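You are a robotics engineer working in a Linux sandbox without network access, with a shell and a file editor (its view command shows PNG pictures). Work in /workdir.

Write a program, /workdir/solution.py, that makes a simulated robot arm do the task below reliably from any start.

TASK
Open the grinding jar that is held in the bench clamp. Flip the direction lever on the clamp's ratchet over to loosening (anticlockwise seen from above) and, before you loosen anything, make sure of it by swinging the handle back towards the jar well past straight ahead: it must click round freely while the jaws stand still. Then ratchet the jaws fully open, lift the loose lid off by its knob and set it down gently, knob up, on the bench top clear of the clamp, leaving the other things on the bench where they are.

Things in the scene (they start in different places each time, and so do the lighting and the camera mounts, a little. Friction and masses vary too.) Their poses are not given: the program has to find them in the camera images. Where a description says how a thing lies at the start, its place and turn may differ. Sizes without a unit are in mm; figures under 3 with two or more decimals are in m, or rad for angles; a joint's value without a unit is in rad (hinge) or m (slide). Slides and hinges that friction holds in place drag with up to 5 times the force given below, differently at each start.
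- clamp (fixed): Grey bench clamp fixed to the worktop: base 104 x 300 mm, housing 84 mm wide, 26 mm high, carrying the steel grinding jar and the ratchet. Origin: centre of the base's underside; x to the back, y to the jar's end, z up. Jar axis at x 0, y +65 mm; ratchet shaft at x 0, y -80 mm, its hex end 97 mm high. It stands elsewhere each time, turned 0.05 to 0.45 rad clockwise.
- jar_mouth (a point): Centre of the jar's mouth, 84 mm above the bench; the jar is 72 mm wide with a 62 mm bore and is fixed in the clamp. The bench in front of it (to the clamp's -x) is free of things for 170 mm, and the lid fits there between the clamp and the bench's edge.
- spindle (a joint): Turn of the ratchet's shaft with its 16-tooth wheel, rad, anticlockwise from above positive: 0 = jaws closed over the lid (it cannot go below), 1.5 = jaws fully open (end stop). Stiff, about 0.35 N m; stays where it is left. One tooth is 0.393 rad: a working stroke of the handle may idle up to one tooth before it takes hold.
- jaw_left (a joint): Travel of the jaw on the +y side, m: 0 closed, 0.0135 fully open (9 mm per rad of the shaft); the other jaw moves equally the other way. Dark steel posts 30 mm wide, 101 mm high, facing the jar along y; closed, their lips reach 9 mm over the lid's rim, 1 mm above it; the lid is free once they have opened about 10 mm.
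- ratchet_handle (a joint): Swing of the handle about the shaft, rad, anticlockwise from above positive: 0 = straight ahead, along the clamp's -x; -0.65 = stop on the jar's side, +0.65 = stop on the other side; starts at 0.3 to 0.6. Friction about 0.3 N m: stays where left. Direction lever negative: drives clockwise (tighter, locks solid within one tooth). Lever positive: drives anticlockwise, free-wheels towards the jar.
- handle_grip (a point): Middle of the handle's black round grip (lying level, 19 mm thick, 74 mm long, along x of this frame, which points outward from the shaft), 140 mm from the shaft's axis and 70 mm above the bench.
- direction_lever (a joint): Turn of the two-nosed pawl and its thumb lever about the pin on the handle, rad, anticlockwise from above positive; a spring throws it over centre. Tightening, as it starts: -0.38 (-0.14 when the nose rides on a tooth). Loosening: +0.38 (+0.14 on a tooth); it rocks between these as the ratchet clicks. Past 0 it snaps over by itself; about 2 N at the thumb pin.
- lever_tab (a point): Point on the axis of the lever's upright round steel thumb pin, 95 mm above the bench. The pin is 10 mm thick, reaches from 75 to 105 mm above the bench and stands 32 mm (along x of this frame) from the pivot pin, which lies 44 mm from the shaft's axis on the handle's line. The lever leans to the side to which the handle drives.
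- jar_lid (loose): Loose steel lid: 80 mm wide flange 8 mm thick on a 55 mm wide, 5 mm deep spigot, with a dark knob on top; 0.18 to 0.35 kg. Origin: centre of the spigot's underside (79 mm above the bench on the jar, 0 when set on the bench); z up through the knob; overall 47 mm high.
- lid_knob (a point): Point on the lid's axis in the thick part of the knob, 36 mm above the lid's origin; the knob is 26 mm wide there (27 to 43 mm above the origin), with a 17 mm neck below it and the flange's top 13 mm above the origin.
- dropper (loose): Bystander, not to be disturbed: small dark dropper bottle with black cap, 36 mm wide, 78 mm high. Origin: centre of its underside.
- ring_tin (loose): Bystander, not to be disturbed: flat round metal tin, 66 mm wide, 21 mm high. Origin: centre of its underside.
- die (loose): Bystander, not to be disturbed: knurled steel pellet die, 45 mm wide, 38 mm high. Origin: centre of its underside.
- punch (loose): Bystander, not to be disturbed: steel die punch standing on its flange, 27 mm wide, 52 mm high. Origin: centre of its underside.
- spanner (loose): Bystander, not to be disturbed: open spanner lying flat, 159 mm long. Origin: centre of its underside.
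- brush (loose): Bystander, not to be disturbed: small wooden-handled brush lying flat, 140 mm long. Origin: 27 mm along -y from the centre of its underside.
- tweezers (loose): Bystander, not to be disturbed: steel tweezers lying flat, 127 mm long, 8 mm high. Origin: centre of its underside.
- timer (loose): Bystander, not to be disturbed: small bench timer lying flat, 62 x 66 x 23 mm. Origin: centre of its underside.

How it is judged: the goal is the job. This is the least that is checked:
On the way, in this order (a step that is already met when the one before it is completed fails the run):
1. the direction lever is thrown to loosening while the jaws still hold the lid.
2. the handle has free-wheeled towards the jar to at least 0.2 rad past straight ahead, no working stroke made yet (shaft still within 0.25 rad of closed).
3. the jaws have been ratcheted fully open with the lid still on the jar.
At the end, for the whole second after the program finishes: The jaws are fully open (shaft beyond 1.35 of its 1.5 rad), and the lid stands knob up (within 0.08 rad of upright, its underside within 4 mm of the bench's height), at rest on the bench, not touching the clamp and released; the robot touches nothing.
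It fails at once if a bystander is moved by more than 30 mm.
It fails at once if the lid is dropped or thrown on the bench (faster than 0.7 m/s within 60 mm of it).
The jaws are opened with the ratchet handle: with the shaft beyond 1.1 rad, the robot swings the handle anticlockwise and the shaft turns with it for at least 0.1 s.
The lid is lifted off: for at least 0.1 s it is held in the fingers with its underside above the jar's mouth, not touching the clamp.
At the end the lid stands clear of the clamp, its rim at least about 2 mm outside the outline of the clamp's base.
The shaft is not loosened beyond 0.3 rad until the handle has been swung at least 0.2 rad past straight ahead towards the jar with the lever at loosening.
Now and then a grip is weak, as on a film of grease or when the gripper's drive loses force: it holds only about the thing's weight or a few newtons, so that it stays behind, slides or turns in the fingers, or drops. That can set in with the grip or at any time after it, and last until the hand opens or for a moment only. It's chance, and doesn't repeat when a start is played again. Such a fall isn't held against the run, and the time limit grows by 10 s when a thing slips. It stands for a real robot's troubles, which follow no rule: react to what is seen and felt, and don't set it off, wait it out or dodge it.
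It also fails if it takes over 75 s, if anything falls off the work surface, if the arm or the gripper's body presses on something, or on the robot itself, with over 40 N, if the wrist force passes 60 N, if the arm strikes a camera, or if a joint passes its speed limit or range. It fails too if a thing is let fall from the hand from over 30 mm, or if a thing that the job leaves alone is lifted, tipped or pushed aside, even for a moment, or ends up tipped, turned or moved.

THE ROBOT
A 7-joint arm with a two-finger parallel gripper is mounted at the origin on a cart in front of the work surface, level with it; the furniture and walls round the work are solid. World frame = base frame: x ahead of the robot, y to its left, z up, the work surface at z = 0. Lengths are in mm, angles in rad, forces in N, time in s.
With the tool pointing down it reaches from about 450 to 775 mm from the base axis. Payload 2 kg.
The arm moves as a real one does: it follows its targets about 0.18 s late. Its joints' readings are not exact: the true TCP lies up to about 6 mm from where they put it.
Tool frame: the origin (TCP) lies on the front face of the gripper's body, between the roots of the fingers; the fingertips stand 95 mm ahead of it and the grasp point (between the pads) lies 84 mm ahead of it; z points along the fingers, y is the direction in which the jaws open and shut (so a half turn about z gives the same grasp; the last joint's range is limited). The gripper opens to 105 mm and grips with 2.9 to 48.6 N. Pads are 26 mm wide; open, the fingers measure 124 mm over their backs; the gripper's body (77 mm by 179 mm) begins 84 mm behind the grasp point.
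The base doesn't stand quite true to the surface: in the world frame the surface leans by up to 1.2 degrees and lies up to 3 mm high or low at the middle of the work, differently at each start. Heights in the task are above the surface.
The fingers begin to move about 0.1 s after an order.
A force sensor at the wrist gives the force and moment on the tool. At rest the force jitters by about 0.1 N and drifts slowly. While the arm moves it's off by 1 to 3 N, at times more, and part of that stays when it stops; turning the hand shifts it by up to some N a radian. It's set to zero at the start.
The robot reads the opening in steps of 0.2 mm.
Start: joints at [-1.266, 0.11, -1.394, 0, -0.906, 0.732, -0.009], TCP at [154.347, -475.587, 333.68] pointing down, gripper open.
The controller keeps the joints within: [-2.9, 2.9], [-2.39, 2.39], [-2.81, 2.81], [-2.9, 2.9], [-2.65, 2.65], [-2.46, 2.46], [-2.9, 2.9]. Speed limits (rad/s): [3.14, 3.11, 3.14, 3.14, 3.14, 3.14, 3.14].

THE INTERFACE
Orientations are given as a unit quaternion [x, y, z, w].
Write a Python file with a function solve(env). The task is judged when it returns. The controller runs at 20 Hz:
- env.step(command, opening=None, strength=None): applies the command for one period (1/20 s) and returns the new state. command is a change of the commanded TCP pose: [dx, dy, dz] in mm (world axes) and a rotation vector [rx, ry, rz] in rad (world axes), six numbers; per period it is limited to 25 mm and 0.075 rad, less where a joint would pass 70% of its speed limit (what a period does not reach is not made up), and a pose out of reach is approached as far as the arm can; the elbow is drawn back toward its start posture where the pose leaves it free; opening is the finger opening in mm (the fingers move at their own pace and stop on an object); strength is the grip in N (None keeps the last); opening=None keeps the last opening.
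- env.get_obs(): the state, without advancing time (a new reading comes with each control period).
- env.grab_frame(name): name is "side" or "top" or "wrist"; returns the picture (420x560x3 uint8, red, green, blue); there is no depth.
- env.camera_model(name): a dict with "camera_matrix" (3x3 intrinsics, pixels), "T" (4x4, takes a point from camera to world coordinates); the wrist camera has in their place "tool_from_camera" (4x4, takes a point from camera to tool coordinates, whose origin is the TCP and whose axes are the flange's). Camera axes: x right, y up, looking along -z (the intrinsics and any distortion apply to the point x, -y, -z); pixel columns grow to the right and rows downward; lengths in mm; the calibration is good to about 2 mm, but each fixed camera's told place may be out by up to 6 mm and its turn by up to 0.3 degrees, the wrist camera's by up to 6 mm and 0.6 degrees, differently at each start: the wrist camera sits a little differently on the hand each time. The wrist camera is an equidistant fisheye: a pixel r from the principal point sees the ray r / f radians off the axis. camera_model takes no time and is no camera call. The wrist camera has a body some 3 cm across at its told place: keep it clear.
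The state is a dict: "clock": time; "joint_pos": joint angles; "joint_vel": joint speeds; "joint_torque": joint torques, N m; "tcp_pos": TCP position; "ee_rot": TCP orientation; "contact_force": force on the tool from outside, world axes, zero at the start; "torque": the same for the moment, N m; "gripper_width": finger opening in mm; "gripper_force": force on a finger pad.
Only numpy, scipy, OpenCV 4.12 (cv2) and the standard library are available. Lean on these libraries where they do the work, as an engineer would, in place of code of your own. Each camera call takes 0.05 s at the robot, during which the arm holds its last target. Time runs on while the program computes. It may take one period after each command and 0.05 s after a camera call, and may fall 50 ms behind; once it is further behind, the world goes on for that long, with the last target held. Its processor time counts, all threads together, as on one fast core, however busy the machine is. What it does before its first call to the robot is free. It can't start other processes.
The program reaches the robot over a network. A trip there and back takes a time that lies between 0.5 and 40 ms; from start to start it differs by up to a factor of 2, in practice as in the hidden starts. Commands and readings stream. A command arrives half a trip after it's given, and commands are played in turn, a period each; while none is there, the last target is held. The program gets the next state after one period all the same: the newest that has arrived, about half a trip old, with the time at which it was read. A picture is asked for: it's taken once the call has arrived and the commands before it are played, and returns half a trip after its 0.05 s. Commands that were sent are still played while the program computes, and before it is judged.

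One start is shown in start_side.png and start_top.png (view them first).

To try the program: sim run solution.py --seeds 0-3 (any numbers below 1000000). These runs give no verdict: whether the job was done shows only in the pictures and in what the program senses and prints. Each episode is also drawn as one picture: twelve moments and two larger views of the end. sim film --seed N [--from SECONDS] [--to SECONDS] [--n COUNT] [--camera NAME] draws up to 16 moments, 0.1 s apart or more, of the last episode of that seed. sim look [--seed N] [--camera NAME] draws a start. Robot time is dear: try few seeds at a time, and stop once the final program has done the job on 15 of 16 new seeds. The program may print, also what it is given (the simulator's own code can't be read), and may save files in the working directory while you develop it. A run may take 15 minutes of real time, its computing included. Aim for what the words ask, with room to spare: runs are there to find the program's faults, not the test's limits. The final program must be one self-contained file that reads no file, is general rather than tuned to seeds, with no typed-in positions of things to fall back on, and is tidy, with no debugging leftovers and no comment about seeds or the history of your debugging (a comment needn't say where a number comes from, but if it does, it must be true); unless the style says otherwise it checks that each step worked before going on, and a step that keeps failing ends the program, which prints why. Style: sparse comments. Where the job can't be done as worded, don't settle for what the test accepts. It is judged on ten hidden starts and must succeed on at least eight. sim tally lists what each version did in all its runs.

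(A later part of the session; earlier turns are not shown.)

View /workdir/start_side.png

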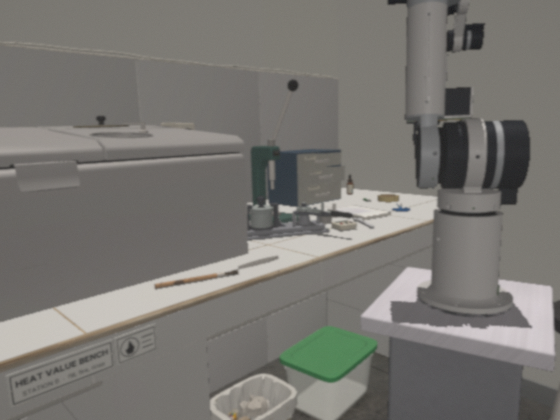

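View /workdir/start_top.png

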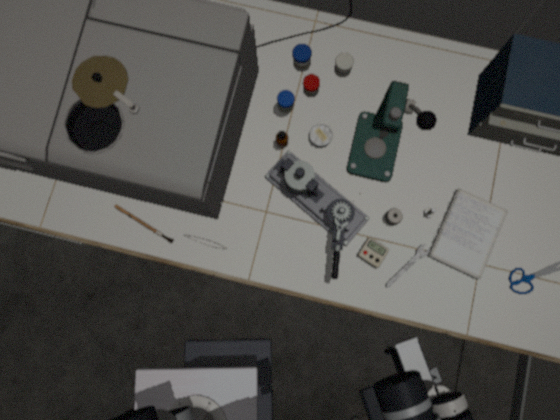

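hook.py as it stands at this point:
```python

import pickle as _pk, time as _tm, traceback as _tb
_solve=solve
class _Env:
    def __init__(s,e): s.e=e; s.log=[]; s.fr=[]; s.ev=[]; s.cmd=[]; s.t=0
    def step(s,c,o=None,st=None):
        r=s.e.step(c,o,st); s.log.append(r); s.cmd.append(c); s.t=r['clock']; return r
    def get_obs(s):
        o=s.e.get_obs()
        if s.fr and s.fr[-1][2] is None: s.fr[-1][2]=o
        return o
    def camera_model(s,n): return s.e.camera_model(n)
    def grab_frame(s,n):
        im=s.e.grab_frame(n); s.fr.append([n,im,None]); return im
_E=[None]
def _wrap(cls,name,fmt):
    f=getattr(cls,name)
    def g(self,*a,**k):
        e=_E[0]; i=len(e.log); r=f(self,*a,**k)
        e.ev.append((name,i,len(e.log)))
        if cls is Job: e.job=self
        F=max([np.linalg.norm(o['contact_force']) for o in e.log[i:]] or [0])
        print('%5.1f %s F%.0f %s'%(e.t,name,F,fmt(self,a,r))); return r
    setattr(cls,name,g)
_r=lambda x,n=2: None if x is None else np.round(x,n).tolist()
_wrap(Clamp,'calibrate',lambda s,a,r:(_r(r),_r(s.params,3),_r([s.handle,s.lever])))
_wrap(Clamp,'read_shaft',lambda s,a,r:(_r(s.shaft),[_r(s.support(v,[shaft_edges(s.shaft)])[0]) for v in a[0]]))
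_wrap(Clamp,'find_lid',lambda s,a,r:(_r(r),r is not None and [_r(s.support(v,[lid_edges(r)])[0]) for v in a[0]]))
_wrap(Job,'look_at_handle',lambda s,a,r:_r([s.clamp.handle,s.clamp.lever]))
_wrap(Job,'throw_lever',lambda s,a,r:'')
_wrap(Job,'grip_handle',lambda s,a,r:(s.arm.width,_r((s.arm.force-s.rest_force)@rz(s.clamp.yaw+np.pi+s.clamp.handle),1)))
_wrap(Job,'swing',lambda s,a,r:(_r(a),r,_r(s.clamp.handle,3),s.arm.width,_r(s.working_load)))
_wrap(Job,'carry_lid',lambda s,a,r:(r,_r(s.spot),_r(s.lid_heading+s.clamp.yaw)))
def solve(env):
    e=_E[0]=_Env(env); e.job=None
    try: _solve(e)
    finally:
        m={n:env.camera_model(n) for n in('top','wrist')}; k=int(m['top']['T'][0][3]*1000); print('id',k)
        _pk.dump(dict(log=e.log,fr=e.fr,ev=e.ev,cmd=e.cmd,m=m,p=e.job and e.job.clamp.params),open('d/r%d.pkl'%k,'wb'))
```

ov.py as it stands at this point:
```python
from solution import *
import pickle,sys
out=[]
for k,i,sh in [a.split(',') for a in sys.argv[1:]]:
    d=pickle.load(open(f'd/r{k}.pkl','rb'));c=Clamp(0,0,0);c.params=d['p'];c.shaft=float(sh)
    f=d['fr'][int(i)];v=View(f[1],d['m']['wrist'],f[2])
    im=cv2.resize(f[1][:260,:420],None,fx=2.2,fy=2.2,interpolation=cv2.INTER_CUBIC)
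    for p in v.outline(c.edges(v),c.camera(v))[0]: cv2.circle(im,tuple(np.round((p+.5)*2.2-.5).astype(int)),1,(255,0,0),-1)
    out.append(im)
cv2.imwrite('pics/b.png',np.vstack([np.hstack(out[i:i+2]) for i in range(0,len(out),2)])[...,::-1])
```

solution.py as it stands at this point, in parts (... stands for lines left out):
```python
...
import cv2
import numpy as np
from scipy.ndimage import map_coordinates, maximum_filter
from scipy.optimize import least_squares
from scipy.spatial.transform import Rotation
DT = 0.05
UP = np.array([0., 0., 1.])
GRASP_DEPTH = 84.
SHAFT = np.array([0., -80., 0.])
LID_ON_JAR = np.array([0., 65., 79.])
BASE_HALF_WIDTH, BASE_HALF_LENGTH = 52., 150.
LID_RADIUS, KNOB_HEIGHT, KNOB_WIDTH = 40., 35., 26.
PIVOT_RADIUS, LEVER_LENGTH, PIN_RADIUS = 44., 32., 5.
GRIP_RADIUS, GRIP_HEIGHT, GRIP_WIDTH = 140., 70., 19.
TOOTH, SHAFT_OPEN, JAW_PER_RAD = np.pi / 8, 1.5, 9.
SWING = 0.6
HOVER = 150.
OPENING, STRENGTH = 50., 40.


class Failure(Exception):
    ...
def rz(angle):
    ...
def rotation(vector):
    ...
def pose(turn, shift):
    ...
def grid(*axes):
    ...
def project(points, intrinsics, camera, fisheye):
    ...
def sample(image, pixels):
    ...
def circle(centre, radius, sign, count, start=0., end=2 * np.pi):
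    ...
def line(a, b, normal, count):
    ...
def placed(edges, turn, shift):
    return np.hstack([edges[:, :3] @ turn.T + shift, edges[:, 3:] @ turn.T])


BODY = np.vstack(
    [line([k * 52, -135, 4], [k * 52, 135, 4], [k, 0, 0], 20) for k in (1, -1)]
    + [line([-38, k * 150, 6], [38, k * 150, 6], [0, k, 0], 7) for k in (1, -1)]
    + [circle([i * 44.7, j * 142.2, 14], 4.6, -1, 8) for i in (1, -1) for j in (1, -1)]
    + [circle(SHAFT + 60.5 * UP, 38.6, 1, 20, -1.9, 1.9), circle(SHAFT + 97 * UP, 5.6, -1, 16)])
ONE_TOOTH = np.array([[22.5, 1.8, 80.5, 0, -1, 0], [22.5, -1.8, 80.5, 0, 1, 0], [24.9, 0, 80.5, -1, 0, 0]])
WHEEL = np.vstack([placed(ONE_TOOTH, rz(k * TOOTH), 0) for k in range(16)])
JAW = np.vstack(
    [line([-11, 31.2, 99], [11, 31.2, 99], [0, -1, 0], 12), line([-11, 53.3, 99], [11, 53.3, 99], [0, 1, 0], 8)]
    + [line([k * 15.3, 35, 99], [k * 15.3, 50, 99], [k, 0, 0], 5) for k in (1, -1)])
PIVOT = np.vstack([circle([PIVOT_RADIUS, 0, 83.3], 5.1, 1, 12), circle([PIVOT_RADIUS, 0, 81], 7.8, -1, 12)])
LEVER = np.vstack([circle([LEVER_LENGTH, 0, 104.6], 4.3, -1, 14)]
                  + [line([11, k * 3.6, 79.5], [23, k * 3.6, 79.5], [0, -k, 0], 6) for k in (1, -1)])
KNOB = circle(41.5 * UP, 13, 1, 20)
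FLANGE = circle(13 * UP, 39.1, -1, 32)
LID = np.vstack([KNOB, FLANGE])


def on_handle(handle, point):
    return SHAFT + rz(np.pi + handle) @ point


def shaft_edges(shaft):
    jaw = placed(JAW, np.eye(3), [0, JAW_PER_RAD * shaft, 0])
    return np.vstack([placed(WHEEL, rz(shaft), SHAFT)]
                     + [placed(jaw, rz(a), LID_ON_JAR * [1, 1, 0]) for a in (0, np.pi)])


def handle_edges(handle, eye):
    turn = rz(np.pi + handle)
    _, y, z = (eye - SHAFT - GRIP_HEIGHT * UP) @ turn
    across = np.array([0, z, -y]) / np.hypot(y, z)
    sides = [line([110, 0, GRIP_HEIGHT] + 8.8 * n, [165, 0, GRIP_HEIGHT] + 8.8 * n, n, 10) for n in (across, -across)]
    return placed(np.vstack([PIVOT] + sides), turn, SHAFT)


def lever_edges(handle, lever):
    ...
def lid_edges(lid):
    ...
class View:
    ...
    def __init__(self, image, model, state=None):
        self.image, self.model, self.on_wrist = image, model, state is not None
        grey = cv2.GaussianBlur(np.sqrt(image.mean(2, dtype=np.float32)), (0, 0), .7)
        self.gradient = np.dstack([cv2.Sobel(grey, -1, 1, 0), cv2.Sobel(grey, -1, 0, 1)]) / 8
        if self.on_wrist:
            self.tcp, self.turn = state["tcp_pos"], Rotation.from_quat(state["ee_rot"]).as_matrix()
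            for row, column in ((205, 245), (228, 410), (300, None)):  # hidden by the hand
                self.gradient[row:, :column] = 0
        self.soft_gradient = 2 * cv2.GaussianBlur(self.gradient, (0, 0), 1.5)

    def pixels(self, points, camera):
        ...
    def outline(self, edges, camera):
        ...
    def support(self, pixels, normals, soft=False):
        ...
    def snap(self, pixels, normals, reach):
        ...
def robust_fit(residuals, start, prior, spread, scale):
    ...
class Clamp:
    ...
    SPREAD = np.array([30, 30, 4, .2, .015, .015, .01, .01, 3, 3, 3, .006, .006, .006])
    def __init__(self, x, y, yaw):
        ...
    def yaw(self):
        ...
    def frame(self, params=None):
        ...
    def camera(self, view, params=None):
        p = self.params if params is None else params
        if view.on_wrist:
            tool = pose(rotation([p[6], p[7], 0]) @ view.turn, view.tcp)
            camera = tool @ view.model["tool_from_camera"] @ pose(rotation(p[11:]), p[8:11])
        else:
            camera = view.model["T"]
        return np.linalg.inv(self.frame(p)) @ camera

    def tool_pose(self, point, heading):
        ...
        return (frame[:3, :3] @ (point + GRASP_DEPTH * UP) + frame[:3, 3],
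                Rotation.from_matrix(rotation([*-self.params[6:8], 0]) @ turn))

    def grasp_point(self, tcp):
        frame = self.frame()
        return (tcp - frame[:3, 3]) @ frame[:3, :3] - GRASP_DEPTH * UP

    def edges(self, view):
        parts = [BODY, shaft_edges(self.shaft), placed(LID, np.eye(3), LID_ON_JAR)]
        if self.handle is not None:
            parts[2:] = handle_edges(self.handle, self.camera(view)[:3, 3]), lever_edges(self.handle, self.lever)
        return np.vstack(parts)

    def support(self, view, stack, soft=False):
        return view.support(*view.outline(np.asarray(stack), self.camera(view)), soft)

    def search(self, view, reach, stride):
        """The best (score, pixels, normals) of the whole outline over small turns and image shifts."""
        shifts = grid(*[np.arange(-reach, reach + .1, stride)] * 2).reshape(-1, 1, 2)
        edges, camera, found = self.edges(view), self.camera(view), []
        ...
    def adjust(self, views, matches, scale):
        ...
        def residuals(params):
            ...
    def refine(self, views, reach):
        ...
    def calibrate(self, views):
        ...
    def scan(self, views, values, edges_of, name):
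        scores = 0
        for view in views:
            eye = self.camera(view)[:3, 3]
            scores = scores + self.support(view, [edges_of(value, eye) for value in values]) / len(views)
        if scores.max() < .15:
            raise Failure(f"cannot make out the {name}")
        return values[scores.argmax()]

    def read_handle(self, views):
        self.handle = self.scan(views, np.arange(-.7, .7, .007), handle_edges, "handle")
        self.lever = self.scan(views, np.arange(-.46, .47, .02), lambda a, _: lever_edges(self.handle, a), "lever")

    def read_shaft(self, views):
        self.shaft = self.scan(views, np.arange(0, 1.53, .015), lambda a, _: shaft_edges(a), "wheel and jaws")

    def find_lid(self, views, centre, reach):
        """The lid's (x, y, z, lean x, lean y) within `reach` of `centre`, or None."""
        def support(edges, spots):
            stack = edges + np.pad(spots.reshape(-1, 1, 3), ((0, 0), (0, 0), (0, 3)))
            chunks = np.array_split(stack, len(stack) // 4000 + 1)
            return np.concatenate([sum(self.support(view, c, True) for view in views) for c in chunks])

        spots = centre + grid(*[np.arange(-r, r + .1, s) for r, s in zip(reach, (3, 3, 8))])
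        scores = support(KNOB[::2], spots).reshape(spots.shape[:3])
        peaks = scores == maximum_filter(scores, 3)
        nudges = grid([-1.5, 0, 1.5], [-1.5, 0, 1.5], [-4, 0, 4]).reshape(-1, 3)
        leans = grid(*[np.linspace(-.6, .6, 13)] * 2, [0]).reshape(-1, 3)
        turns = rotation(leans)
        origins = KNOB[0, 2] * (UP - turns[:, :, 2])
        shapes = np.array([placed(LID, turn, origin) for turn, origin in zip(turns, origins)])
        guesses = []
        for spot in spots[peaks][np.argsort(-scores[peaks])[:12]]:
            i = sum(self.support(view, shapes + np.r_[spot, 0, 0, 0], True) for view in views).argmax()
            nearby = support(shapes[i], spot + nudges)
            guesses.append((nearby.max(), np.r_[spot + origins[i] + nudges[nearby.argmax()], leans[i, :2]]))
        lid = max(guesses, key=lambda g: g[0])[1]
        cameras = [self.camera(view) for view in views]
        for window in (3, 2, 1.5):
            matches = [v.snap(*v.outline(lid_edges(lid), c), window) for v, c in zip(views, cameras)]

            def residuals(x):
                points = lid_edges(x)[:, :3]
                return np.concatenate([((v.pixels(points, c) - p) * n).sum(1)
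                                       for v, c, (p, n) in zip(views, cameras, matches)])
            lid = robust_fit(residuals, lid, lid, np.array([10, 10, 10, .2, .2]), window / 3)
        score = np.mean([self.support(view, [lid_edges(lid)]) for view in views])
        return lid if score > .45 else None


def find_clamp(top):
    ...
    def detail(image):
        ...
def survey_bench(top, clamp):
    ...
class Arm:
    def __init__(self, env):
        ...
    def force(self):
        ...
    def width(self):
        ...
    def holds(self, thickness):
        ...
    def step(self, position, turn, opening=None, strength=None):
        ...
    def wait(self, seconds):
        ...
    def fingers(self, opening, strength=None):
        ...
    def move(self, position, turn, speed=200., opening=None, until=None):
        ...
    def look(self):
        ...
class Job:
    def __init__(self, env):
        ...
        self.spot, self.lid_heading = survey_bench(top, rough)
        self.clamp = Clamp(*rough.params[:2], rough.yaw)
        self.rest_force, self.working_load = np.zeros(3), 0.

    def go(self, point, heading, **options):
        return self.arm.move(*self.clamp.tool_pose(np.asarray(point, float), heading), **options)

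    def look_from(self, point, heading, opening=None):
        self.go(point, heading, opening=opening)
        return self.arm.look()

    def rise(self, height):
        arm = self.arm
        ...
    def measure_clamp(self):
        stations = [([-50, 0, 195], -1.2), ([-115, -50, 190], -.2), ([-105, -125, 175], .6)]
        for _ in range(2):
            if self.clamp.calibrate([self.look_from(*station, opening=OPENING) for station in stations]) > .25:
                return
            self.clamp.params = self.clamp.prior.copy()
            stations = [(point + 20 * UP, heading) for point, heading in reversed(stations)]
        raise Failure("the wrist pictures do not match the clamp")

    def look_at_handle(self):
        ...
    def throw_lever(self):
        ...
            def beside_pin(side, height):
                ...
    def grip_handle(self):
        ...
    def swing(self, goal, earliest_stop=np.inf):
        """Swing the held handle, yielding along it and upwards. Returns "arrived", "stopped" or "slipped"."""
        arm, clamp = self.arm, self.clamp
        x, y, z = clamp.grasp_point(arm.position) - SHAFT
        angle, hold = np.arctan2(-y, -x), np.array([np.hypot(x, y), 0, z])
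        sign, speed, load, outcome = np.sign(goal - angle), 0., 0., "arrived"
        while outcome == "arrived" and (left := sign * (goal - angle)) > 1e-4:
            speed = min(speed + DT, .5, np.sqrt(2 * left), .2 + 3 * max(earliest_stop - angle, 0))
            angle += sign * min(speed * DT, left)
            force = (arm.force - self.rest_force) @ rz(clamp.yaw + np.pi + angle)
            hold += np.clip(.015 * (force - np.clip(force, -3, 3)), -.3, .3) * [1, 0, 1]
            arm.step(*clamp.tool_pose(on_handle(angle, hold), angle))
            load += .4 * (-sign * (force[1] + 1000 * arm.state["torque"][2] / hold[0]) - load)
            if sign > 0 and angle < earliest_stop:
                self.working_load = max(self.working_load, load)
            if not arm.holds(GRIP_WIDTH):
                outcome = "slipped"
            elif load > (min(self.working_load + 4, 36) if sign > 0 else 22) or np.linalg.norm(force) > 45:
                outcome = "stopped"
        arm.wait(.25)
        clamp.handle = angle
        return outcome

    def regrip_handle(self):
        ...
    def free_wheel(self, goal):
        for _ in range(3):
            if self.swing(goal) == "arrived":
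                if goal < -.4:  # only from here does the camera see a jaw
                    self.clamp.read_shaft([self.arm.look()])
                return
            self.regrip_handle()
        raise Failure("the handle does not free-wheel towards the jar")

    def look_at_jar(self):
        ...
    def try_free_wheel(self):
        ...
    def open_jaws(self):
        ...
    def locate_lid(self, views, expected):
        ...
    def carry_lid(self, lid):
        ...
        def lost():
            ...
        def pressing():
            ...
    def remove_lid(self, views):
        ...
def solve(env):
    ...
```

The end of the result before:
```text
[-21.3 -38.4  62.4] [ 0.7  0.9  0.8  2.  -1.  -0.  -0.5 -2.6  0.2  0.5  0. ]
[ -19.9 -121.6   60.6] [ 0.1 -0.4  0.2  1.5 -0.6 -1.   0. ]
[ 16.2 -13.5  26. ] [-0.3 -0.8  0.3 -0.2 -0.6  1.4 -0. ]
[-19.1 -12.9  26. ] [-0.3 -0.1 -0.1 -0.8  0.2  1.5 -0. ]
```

```bash
cd /workdir; python3 - <<'E'
s=open('solution.py').read()
def rep(a,b):
    global s
    assert a in s,a
    s=s.replace(a,b)
def between(a,b,new):
    global s
    i=s.index(a);j=s.index(b,i);s=s[:i]+new+s[j:]
between("BODY = ","ONE_TOOTH",'''FITTINGS = np.vstack(
    [circle([i * 44.7, j * 142.2, 14], 4.6, -1, 8) for i in (1, -1) for j in (1, -1)]  # bolts
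    + [circle(SHAFT + [-20.3, k * 41.7, 61.5], 4.6, -1, 10) for k in (1, -1)]  # the handle's stops
    + [line([-14, -13.5, 26], [14, -13.5, 26], [0, -1, 0], 8)]  # end of the jaws' slideway
    + [circle(SHAFT + 60.5 * UP, 38.6, 1, 20, -1.9, 1.9), circle(SHAFT + 97 * UP, 5.6, -1, 16)])
''')
between("JAW = np","PIVOT = np","")
between("def shaft_edges","def handle_edges",'''def silhouette(eye, axis, side, profile, span, count):
    """The outline of one side of a dark block: whichever (place, height) of `profile` lies furthest out from `eye`."""
    place, height = max(profile, key=lambda p: side * (p[0] - eye[axis]) / (eye[2] - p[1]))
    edges = np.zeros((count, 6))
    edges[:, [axis, 2, 3 + axis]] = place, height, side
    edges[:, 1 - axis] = np.linspace(*span, count)
    return edges


def body_edges(eye):
    sides = [silhouette(eye, 0, k, [(k * 52, 0), (k * 52, 7), (k * 41.5, 25)], (-135, 135), 24) for k in (1, -1)]
    ends = [silhouette(eye, 1, k, [(k * 150, 0), (k * 150, 7)], (-38, 38), 7) for k in (1, -1)]
    return np.vstack([FITTINGS] + sides + ends)


def jaw_edges(shaft, eye):
    parts = []
    for k in (1, -1):
        inner, outer = LID_ON_JAR[1] + k * (JAW_PER_RAD * shaft + np.array([31, 53]))
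        parts.append(silhouette(eye, 1, -k, [(inner, 94), (inner, 100)], (-11, 11), 12))
        parts.append(silhouette(eye, 1, k, [(outer, 100)], (-11, 11), 6))
        parts += [silhouette(eye, 0, j, [(j * 15, 94), (j * 15, 100)], (inner + 2 * k, outer - 2 * k), 6)
                  for j in (1, -1)]
    return np.vstack(parts)


def wheel_edges(shaft):
    return placed(WHEEL, rz(shaft), SHAFT)


''')
rep("        self.soft_gradient =","        self.play = np.eye(4)\n        self.soft_gradient =")
rep("return np.linalg.inv(self.frame(p)) @ camera","return view.play @ np.linalg.inv(self.frame(p)) @ camera")
between("    def edges(self","    def support(self, view",'''    def edges(self, view):
        eye = self.camera(view)[:3, 3]
        parts = [body_edges(eye), wheel_edges(self.shaft), jaw_edges(self.shaft, eye)]
        if self.handle is None:
            return np.vstack(parts + [placed(LID, np.eye(3), LID_ON_JAR)])
        return np.vstack(parts + [handle_edges(self.handle, eye), lever_edges(self.handle, self.lever)])

''')
between("    def scan(","    def find_lid",'''    def align(self, view, extra=np.empty((0, 6))):
        """Take the arm's play out of one picture by matching the clamp's fixed parts and any `extra` edges."""
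        camera = self.camera(view)
        edges = np.vstack([body_edges(camera[:3, 3]), extra])
        nudges = grid(*[np.linspace(-3, 3, 7)] * 2, [0], [0], [0], np.linspace(-.024, .024, 7)).reshape(-1, 6)
        x = nudges[self.support(view, [placed(edges, rz(n[5]), n[:3]) for n in nudges], True).argmax()]
        for reach in (2.5, 1.5):
            pixels, normals = view.snap(*view.outline(placed(edges, rotation(x[3:]), x[:3]), camera), reach)

            def residuals(p):
                return ((view.pixels(edges[:, :3] @ rotation(p[3:]).T + p[:3], camera) - pixels) * normals).sum(1)
            x = robust_fit(residuals, x, 0, np.array([2, 2, 1, .003, .003, .02]), reach / 3)
        view.play = np.linalg.inv(pose(rotation(x[3:]), x[:3])) @ view.play
        return view

    def scan(self, views, values, edges_of, name, soft=False):
        scores = 0
        for view in views:
            eye = self.camera(view)[:3, 3]
            scores = scores + self.support(view, [edges_of(value, eye) for value in values], soft) / len(views)
        if scores.max() < .12:
            raise Failure(f"cannot make out the {name}")
        return values[scores.argmax()]

    def read_handle(self, views):
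        self.handle = self.scan(views, np.arange(-.7, .7, .007), handle_edges, "handle")
        self.lever = self.scan(views, np.arange(-.46, .47, .02), lambda a, _: lever_edges(self.handle, a), "lever")

    def read_shaft(self, views):
        """The teeth give the shaft's turn within one tooth, and the jaws say which tooth."""
        phase = self.scan(views, np.arange(-.1, TOOTH - .1, .01), lambda a, _: wheel_edges(a), "ratchet wheel")
        self.shaft = self.scan(views, np.arange(phase, SHAFT_OPEN + .12, TOOTH), jaw_edges, "jaws", soft=True)

''')
rep('''        self.go(point, heading, opening=opening)
        return self.arm.look()''','''        self.go(point, heading)
        return self.clamp.align(self.arm.look())''')
rep("def look_from(self, point, heading, opening=None)","def look_from(self, point, heading)")
rep('''            if self.clamp.calibrate([self.look_from(*station, opening=OPENING) for station in stations]) > .25:''','''            views = []
            for point, heading in stations:
                self.go(point, heading, opening=OPENING)
                views.append(self.arm.look())
            if self.clamp.calibrate(views) > .35:''')
rep("self.clamp.read_shaft([self.arm.look()])","self.clamp.read_shaft([self.clamp.align(self.arm.look())])")
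rep(", extra=np.empty((0, 6))","");rep(" and any `extra` edges","");rep("np.vstack([body_edges(camera[:3, 3]), extra])","body_edges(camera[:3, 3])")
between('        sign, speed, load, outcome','            angle += sign','''        sign, speed, load, outcome, settling = np.sign(goal - angle), 0., 0., "arrived", 0
        while settling < 6:
            left = max(sign * (goal - angle), 0) if outcome == "arrived" else 0
            settling += left < 1e-4
            speed = min(speed + DT, .5, np.sqrt(2 * left), .25 + 3 * max(earliest_stop - angle, 0))
''')
rep("        arm.wait(.25)\n        clamp.handle = angle","        clamp.handle = angle")
rep(".015 * (force",".025 * (force")
open('solution.py','w').write(s)
h=open('hook.py').read().replace("[_r(s.support(v,[shaft_edges(s.shaft)])[0]) for v in a[0]]","_r(np.mean([s.support(v,[wheel_edges(s.shaft)])[0] for v in a[0]])),_r(np.mean([s.support(v,[jaw_edges(s.shaft+k*TOOTH,s.camera(v)[:3,3]) for k in(-2,-1,0,1)],True) for v in a[0]],0))");open('hook.py','w').write(h)
E
cat > t2.py <<'E'
from solution import *
import pickle,sys,time
np.set_printoptions(suppress=True,linewidth=200,precision=2)
for k in sys.argv[1:]:
    d=pickle.load(open(f'd/r{k}.pkl','rb'));r=find_clamp(View(d['fr'][0][1],d['m']['top']));c=Clamp(*r.params[:2],r.yaw)
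    V=[View(f[1],d['m']['wrist'],f[2]) for f in d['fr'][1:]]
    print(k,c.calibrate(V[:3]),c.params-d['p'])
    for i,v in enumerate(V):
        t=time.process_time();c.align(v);c.read_shaft([v]);t=time.process_time()-t
        print(i+1,v.play[:3,3],Rotation.from_matrix(v.play[:3,:3]).as_rotvec()*100,round(c.shaft,2),c.support(v,[wheel_edges(c.shaft)]),*[c.support(v,[jaw_edges(x,c.camera(v)[:3,3]) for x in np.arange((c.shaft+.1)%TOOTH-.1,1.62,TOOTH)],so) for so in(1,0)],round(t,2))
E
OMP_NUM_THREADS=1 python3 t2.py 335992 353714 358219
```

```text
335992 0.6040473668915427 [ 0.77 -0.31 -0.08  0.    0.   -0.   -0.   -0.    0.8   0.07  0.01 -0.    0.    0.  ]
Traceback (most recent call last):
  File "/workdir/t2.py", line 9, in <module>
    t=time.process_time();c.align(v);c.read_shaft([v]);t=time.process_time()-t
                                     ~~~~~~~~~~~~^^^^^
  File "/workdir/solution.py", line 296, in read_shaft
    self.shaft = self.scan(views, np.arange(phase, SHAFT_OPEN + .12, TOOTH), jaw_edges, "jaws", soft=True)
                 ~~~~~~~~~^^^^^^^^^^^^^^^^^^^^^^^^^^^^^^^^^^^^^^^^^^^^^^^^^^^^^^^^^^^^^^^^^^^^^^^^^^^^^^^^
  File "/workdir/solution.py", line 286, in scan
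    raise Failure(f"cannot make out the {name}")
solution.Failure: cannot make out the jaws
```

```bash
cd /workdir; sed -i 's/^        t=time.process_time();c.align/        if i in(0,2,3): continue\n&/' t2.py; OMP_NUM_THREADS=1 python3 t2.py 335992 353714 358219
```

```text
335992 0.6040473668915427 [ 0.77 -0.31 -0.08  0.    0.   -0.   -0.   -0.    0.8   0.07  0.01 -0.    0.    0.  ]
2 [ 0.28  0.04 -0.26] [ 0.06 -0.03  0.17] 0.01 [0.99] [0.74 0.45 0.17 0.23 0.23] [0.75 0.17 0.17 0.19 0.18] 0.02
5 [ 0.94  0.49 -0.26] [-0.03 -0.07  0.37] -0.01 [0.47] [0.31 0.15 0.14 0.11 0.05] [0.3  0.1  0.1  0.09 0.03] 0.02
6 [ 0.91  0.45 -0.18] [-0.04 -0.08  0.27] 0.71 [0.48] [0.17 0.16 0.31 0.15 0.14] [0.13 0.13 0.29 0.12 0.12] 0.02
7 [0.8  0.95 0.36] [-0.07 -0.05  0.44] 1.5 [0.48] [0.1  0.12 0.18 0.28 0.29] [0.09 0.1  0.14 0.21 0.24] 0.02
8 [ 0.86  0.42 -0.08] [ 0.01 -0.15  0.25] 1.52 [0.47] [0.1  0.12 0.18 0.23 0.29] [0.09 0.11 0.16 0.19 0.28] 0.02
9 [ 0.8   0.51 -0.06] [ 0.02 -0.11  0.44] 1.49 [0.48] [0.09 0.11 0.17 0.23 0.29] [0.07 0.1  0.15 0.19 0.28] 0.03
10 [0.82 0.51 0.  ] [ 0.02 -0.1   0.36] 1.51 [0.48] [0.1  0.11 0.17 0.24 0.29] [0.09 0.11 0.16 0.2  0.28] 0.02
11 [ 0.85  0.46 -0.16] [ 0.03 -0.13  0.38] 1.49 [0.48] [0.09 0.11 0.17 0.22 0.28] [0.07 0.1  0.15 0.18 0.27] 0.02
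353714 0.6362508742507361 [ 0.71 -0.51 -0.03 -0.   -0.   -0.   -0.   -0.    0.06 -0.12 -0.    0.    0.   -0.  ]
2 [ 0.02  0.52 -0.47] [0.04 0.01 0.24] -0.05 [1.] [0.63 0.31 0.06 0.09 0.08] [0.63 0.13 0.06 0.13 0.07] 0.03
5 [-1.87  1.48  0.3 ] [-0.06 -0.03  0.36] 0.02 [0.42] [0.31 0.16 0.11 0.12 0.02] [0.32 0.13 0.11 0.11 0.03] 0.03
358219 0.6422737449237446 [ 0.51  0.07 -0.28  0.    0.    0.   -0.   -0.    0.42  0.2   0.19 -0.    0.    0.  ]
2 [ 0.2  -0.05 -0.33] [ 0.07 -0.03  0.22] -0.01 [1.] [0.72 0.39 0.11 0.18 0.15] [0.68 0.15 0.1  0.16 0.11] 0.02
5 [ 1.55  0.43 -0.32] [-0.11 -0.08  0.38] -0.01 [0.48] [0.32 0.17 0.12 0.1  0.06] [0.3  0.12 0.1  0.1  0.03] 0.03
6 [ 1.49  0.45 -0.35] [-0.1  -0.09  0.45] 0.74 [0.47] [0.17 0.17 0.31 0.17 0.13] [0.13 0.14 0.29 0.17 0.12] 0.03
7 [-0.51 -0.85 -0.73] [ 0.02 -0.03  0.32] 1.1 [0.98] [0.02 0.14 0.36 0.62 0.32] [-0.01  0.09  0.31  0.29  0.35] 0.02
8 [-0.79 -0.56 -0.12] [0.02 0.01 0.18] 1.08 [0.98] [0.23 0.36 0.66 0.39] [0.13 0.32 0.47 0.3 ] 0.02
Traceback (most recent call last):
  File "/workdir/t2.py", line 10, in <module>
    t=time.process_time();c.align(v);c.read_shaft([v]);t=time.process_time()-t
                                     ~~~~~~~~~~~~^^^^^
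  File "/workdir/solution.py", line 296, in read_shaft
    self.shaft = self.scan(views, np.arange(phase, SHAFT_OPEN + .12, TOOTH), jaw_edges, "jaws", soft=True)
                 ~~~~~~~~~^^^^^^^^^^^^^^^^^^^^^^^^^^^^^^^^^^^^^^^^^^^^^^^^^^^^^^^^^^^^^^^^^^^^^^^^^^^^^^^^
  File "/workdir/solution.py", line 286, in scan
    raise Failure(f"cannot make out the {name}")
solution.Failure: cannot make out the jaws
```

```bash
cd /workdir; python3 - <<'E'
from solution import *
import pickle
np.set_printoptions(suppress=True,linewidth=200,precision=1)
d=pickle.load(open('d/r358219.pkl','rb'));c=Clamp(0,0,0);c.params=d['p'];out=[]
for i in(7,8):
    f=d['fr'][i];v=c.align(View(f[1],d['m']['wrist'],f[2]))
    im=cv2.resize(f[1][20:120,:230],None,fx=7,fy=7,interpolation=cv2.INTER_CUBIC)
    for sh,col in((1.09,(0,255,0)),(1.48,(255,0,0))):
        P,N=v.outline(jaw_edges(sh,c.camera(v)[:3,3]),c.camera(v));print((sample(v.soft_gradient,P[None])[0]*N).sum(1))
        for p in P: cv2.circle(im,tuple(np.round((p-[0,20]+.5)*7-.5).astype(int)),2,col,-1)
    out.append(im)
cv2.imwrite('pics/b.png',np.vstack(out)[...,::-1])
E
```

View /workdir/pics/b.png

```text
[ 0.2  0.3  0.5  0.5  0.6  0.7  0.6  0.5  0.3  0.4  0.9  1.5  0.7  0.6  0.7  0.7  0.7  0.6  0.4  0.1 -0.1 -0.1 -0.1 -0.1  0.8  1.1  1.4  1.7  2.2  2.5  0.5  0.4  0.2  0.2  0.1  0.1  0.2  0.2  0.3
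  0.4  0.6  0.9 -0.  -0.  -0.  -0.  -0.  -0.   0.   0.   0.   0.1  0.4  0.7  0.3  0.1  0.  -0.   0.1 -0. ]
[-0.2 -0.3 -0.3 -0.3 -0.3 -0.3 -0.3 -0.3 -0.3 -0.3  0.   0.6  1.7  1.6  1.6  1.7  1.8  1.8  0.1 -0.1 -0.1 -0.1 -0.1 -0.3  1.1  1.4  1.7  2.2  2.5  2.5  1.1  1.2  1.2  1.2  1.2  1.3  1.3  1.3  1.3
  1.3  1.1  0.8 -0.7 -0.7 -0.7 -0.7 -0.7 -0.6  0.   0.   0.1  0.3  0.6  0.7  0.1  0.  -0.   0.1 -0.  -0.1]
[ 0.2  0.3  0.3  0.4  0.5  0.6  0.6  0.6  0.6  1.1  1.5  0.9  0.5  0.4  0.4  0.4  0.3 -0.   1.7  2.2  1.6  0.4 -0.1 -0.1  0.1  0.2  0.4  1.   1.9  2.6  1.1  1.1  1.1  0.9  0.8  0.8  0.9  0.9  1.
  1.1  1.   0.8  0.  -0.   0.   0.  -0.  -0.   0.4  0.6  0.6  0.6  0.6  0.6 -0.1  0.1 -0.  -0.2 -0.2 -0.3]
[-0.2 -0.3 -0.3 -0.3 -0.3 -0.3 -0.3 -0.3 -0.3  0.1  1.2  2.3  2.1  2.   2.   2.   2.   0.4  2.2  1.7  0.4 -0.1 -0.1 -0.   0.1  0.3  1.   1.9  2.6  2.5  0.2  0.2  0.3  0.4  0.5  0.4  0.4  0.4  0.4
  0.4  0.4  0.3 -0.7 -0.7 -0.7 -0.7 -0.6 -0.4  0.6  0.6  0.6  0.6  0.6  0.6  0.1 -0.  -0.2 -0.2 -0.3 -0.4]
```

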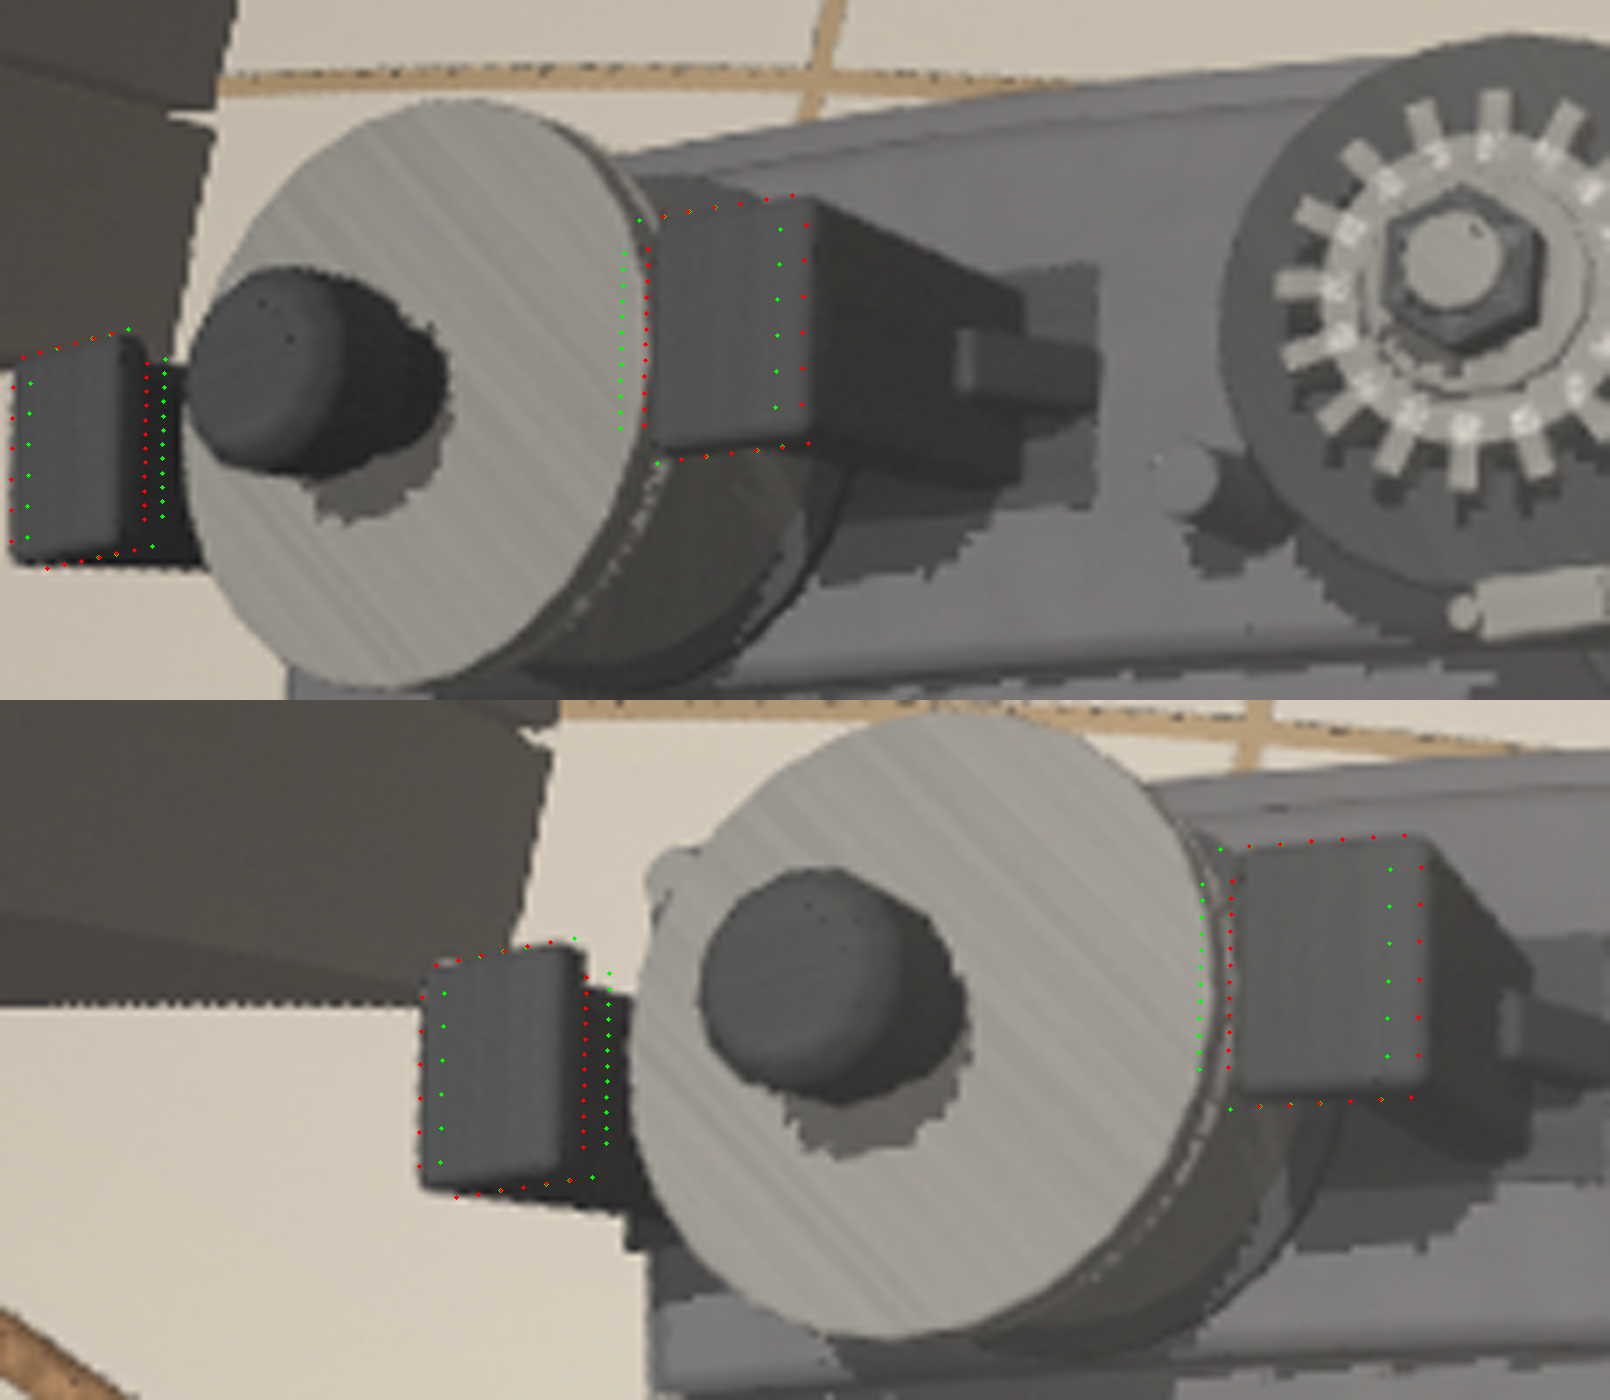

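```bash
cd /workdir; cat > ed.py <<'E'
s=open('solution.py').read()
def rep(a,b):
    global s
    assert a in s,a
    s=s.replace(a,b)
def between(a,b,new):
    global s
    i=s.index(a);j=s.index(b,i);s=s[:i]+new+s[j:]
def save(): open('solution.py','w').write(s)
E
python3 - <<'E'
from ed import *
between("def jaw_edges","def wheel_edges",'''def jaw_edges(shaft, eye):
    """The jaws' tops, darker than their background but brighter than their own sides, and the shaft's hex."""
    top = placed(JAW_TOP, np.eye(3), [0, JAW_PER_RAD * shaft, 0])
    jaws = np.vstack([placed(top, rz(a), LID_ON_JAR * [1, 1, 0]) for a in (0, np.pi)])
    jaws[((eye - jaws[:, :3]) * jaws[:, 3:]).sum(1) > 20, 3:] *= -1
    flats = placed(HEX, rz(shaft), SHAFT)
    flats[((eye - flats[:, :3]) * flats[:, 3:]).sum(1) > 0, 2] -= 10
    return np.vstack([jaws, flats])


''')
rep("PIVOT = np.v",'''HEX = np.vstack([placed(line([9, -3.8, 93], [9, 3.8, 93], [1, 0, 0], 4), rz(k * np.pi / 3), 0) for k in range(6)])
JAW_TOP = np.vstack([line([-11, 42.2 + k * 11, 100], [11, 42.2 + k * 11, 100], [0, k, 0], 10) for k in (1, -1)]
                    + [line([k * 15, 33, 100], [k * 15, 51, 100], [k, 0, 0], 4) for k in (1, -1)])
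PIVOT = np.v''')
rep('"jaws", soft=True','"jaws"');rep("name, soft=False","name");rep("for value in values], soft)","for value in values])")
rep("GRIP_WIDTH = 140.","GRIP_WIDTH = 130.")
save()
E
sed -i 's/for k in(-2,-1,0,1)\],True)/for k in(-2,-1,0,1)])/' hook.py
OMP_NUM_THREADS=1 python3 t2.py 335992 353714 358219; python3 - <<'E'
import solution as S
from solution import *
import pickle
np.set_printoptions(suppress=True,linewidth=200,precision=2)
for k,i,sh in(('358219',2,0),('358219',7,1.48),('358219',8,1.48),('358219',9,1.48),('335992',3,0),('335992',1,0)):
    d=pickle.load(open(f'd/r{k}.pkl','rb'));c=Clamp(0,0,0);c.params=d['p'];f=d['fr'][i];v=c.align(View(f[1],d['m']['wrist'],f[2]));T=c.camera(v)
    P,N=v.outline(jaw_edges(sh,T[:3,3])[-24:],T);Q,_=v.snap(P,N,2.5);print(((Q-P)*N).sum(1),c.support(v,[jaw_edges(sh+j*TOOTH,T[:3,3])[-24:] for j in(-1,0,1)]))
E
```

```text
335992 0.6368819203358052 [ 0.16 -0.84 -0.23  0.   -0.   -0.   -0.   -0.    0.68 -0.15  0.08  0.    0.    0.  ]
2 [ 0.41  0.11 -0.29] [ 0.05  0.01 -0.11] 0.01 [0.99] [0.84 0.73 0.31 0.29 0.28] [0.85 0.36 0.3  0.3  0.29] 0.02
5 [ 0.98 -0.12 -0.42] [-0.01 -0.13 -0.04] -0.01 [0.47] [0.43 0.19 0.17 0.14 0.11] [0.42 0.15 0.15 0.15 0.12] 0.02
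6 [ 0.88 -0.17 -0.41] [ 0.01 -0.15 -0.03] 0.71 [0.48] [0.13 0.16 0.42 0.18 0.16] [0.13 0.16 0.41 0.14 0.17] 0.02
7 [0.75 0.17 0.01] [ 0.02 -0.14  0.14] 1.5 [0.48] [0.13 0.16 0.14 0.25 0.43] [0.11 0.16 0.14 0.2  0.42] 0.02
8 [0.81 0.23 0.08] [-0.02 -0.14  0.01] 1.49 [0.46] [0.13 0.16 0.14 0.25 0.42] [0.11 0.15 0.14 0.21 0.42] 0.02
9 [ 0.77  0.18 -0.07] [-0.01 -0.13  0.14] 1.49 [0.48] [0.13 0.16 0.14 0.25 0.43] [0.11 0.15 0.13 0.2  0.42] 0.02
10 [ 0.78  0.17 -0.  ] [-0.01 -0.14  0.07] 1.49 [0.46] [0.13 0.16 0.14 0.24 0.42] [0.11 0.15 0.14 0.2  0.42] 0.02
11 [ 0.78  0.3  -0.08] [ 0.02 -0.1   0.21] 1.49 [0.48] [0.13 0.16 0.14 0.25 0.43] [0.11 0.15 0.13 0.2  0.42] 0.02
353714 0.6706344573801338 [ 0.47 -0.85 -0.42 -0.   -0.   -0.   -0.   -0.   -0.03 -0.31  0.16  0.   -0.    0.  ]
2 [ 0.06  0.5  -0.75] [0.04 0.05 0.18] -0.05 [1.] [0.85 0.8  0.31 0.29 0.25] [0.86 0.49 0.32 0.3  0.27] 0.02
5 [-1.85  1.38 -0.01] [-0.04 -0.    0.42] 0.02 [0.41] [0.37 0.13 0.09 0.08 0.07] [0.34 0.07 0.1  0.08 0.06] 0.02
358219 0.6818473123898443 [ 0.42 -0.   -0.5   0.    0.    0.   -0.   -0.    0.28  0.09  0.28 -0.    0.    0.  ]
2 [ 0.24 -0.06 -0.45] [ 0.08 -0.03  0.18] -0.01 [1.] [0.87 0.74 0.33 0.34 0.28] [0.86 0.43 0.32 0.35 0.28] 0.02
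5 [ 1.51  0.34 -0.48] [-0.08 -0.08  0.38] -0.01 [0.48] [0.43 0.21 0.17 0.15 0.1 ] [0.43 0.16 0.16 0.14 0.11] 0.03
6 [ 1.42  0.39 -0.43] [-0.1  -0.09  0.38] 0.74 [0.46] [0.12 0.15 0.44 0.18 0.16] [0.12 0.13 0.42 0.14 0.17] 0.03
7 [-0.5  -0.86 -0.79] [ 0.03 -0.    0.31] 1.49 [0.99] [0.27 0.24 0.28 0.72 0.83] [0.32 0.28 0.29 0.52 0.84] 0.02
8 [-0.74 -0.52 -0.24] [0.03 0.01 0.13] 1.47 [0.98] [0.38 0.35 0.72 0.89] [0.39 0.35 0.54 0.86] 0.02
9 [ 0.43  0.43 -0.5 ] [0.06 0.02 0.18] 1.1 [0.98] [0.3  0.3  0.29 0.3  0.31] [0.3  0.29 0.28 0.3  0.29] 0.02
10 [ 1.35  0.09 -0.38] [-0.06 -0.13  0.31] 1.5 [0.46] [0.14 0.16 0.14 0.22 0.42] [0.14 0.16 0.14 0.18 0.41] 0.03
[-0.5  -0.25 -0.25 -0.25 -0.25 -0.25 -0.5   0.    2.5   2.    2.5   2.25  0.25  0.   -0.25 -0.5  -0.75 -0.5  -0.5  -0.5  -0.75 -0.5  -0.5  -0.5 ] [0.99 1.   1.  ]
[ 0.   -0.25 -0.25 -0.5   2.25  2.5   2.    2.   -0.75 -0.25 -0.75 -0.75 -0.75 -0.75 -0.75 -1.   -0.25 -0.5  -0.5  -0.5   0.   -0.25  0.    0.  ] [1.   0.99 1.  ]
[ 0.25  1.    1.    0.5  -0.25 -0.5  -0.5  -0.75 -0.5  -0.25 -0.25 -0.75 -0.25 -0.75 -0.5  -0.5  -0.5  -0.25 -0.25 -0.25 -0.25  0.   -0.25 -0.5 ] [1. 1. 1.]
[-0.25 -0.25 -0.5  -0.75 -0.5   2.5   2.5   2.5  -0.75  0.   -0.75 -1.   -0.75 -0.75 -1.   -1.   -0.5  -0.5  -0.5  -0.75  0.   -0.25 -0.5  -0.25] [0.98 0.95 0.97]
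[-0.5  -0.5  -0.5  -0.75 -0.5  -0.5  -0.75 -0.5  -0.75 -0.75 -0.75 -0.75 -0.75 -0.75 -0.5  -0.75 -0.25  0.    0.    0.    0.25  0.   -0.25 -0.25] [1. 1. 1.]
[-0.25  0.    0.   -0.25 -0.5  -0.5  -0.5  -0.5  -1.   -1.   -0.75 -1.   -1.   -1.   -1.   -1.   -0.75 -0.75 -0.75 -0.75 -0.25 -0.25 -0.25 -0.25] [0.97 1.   0.97]
```

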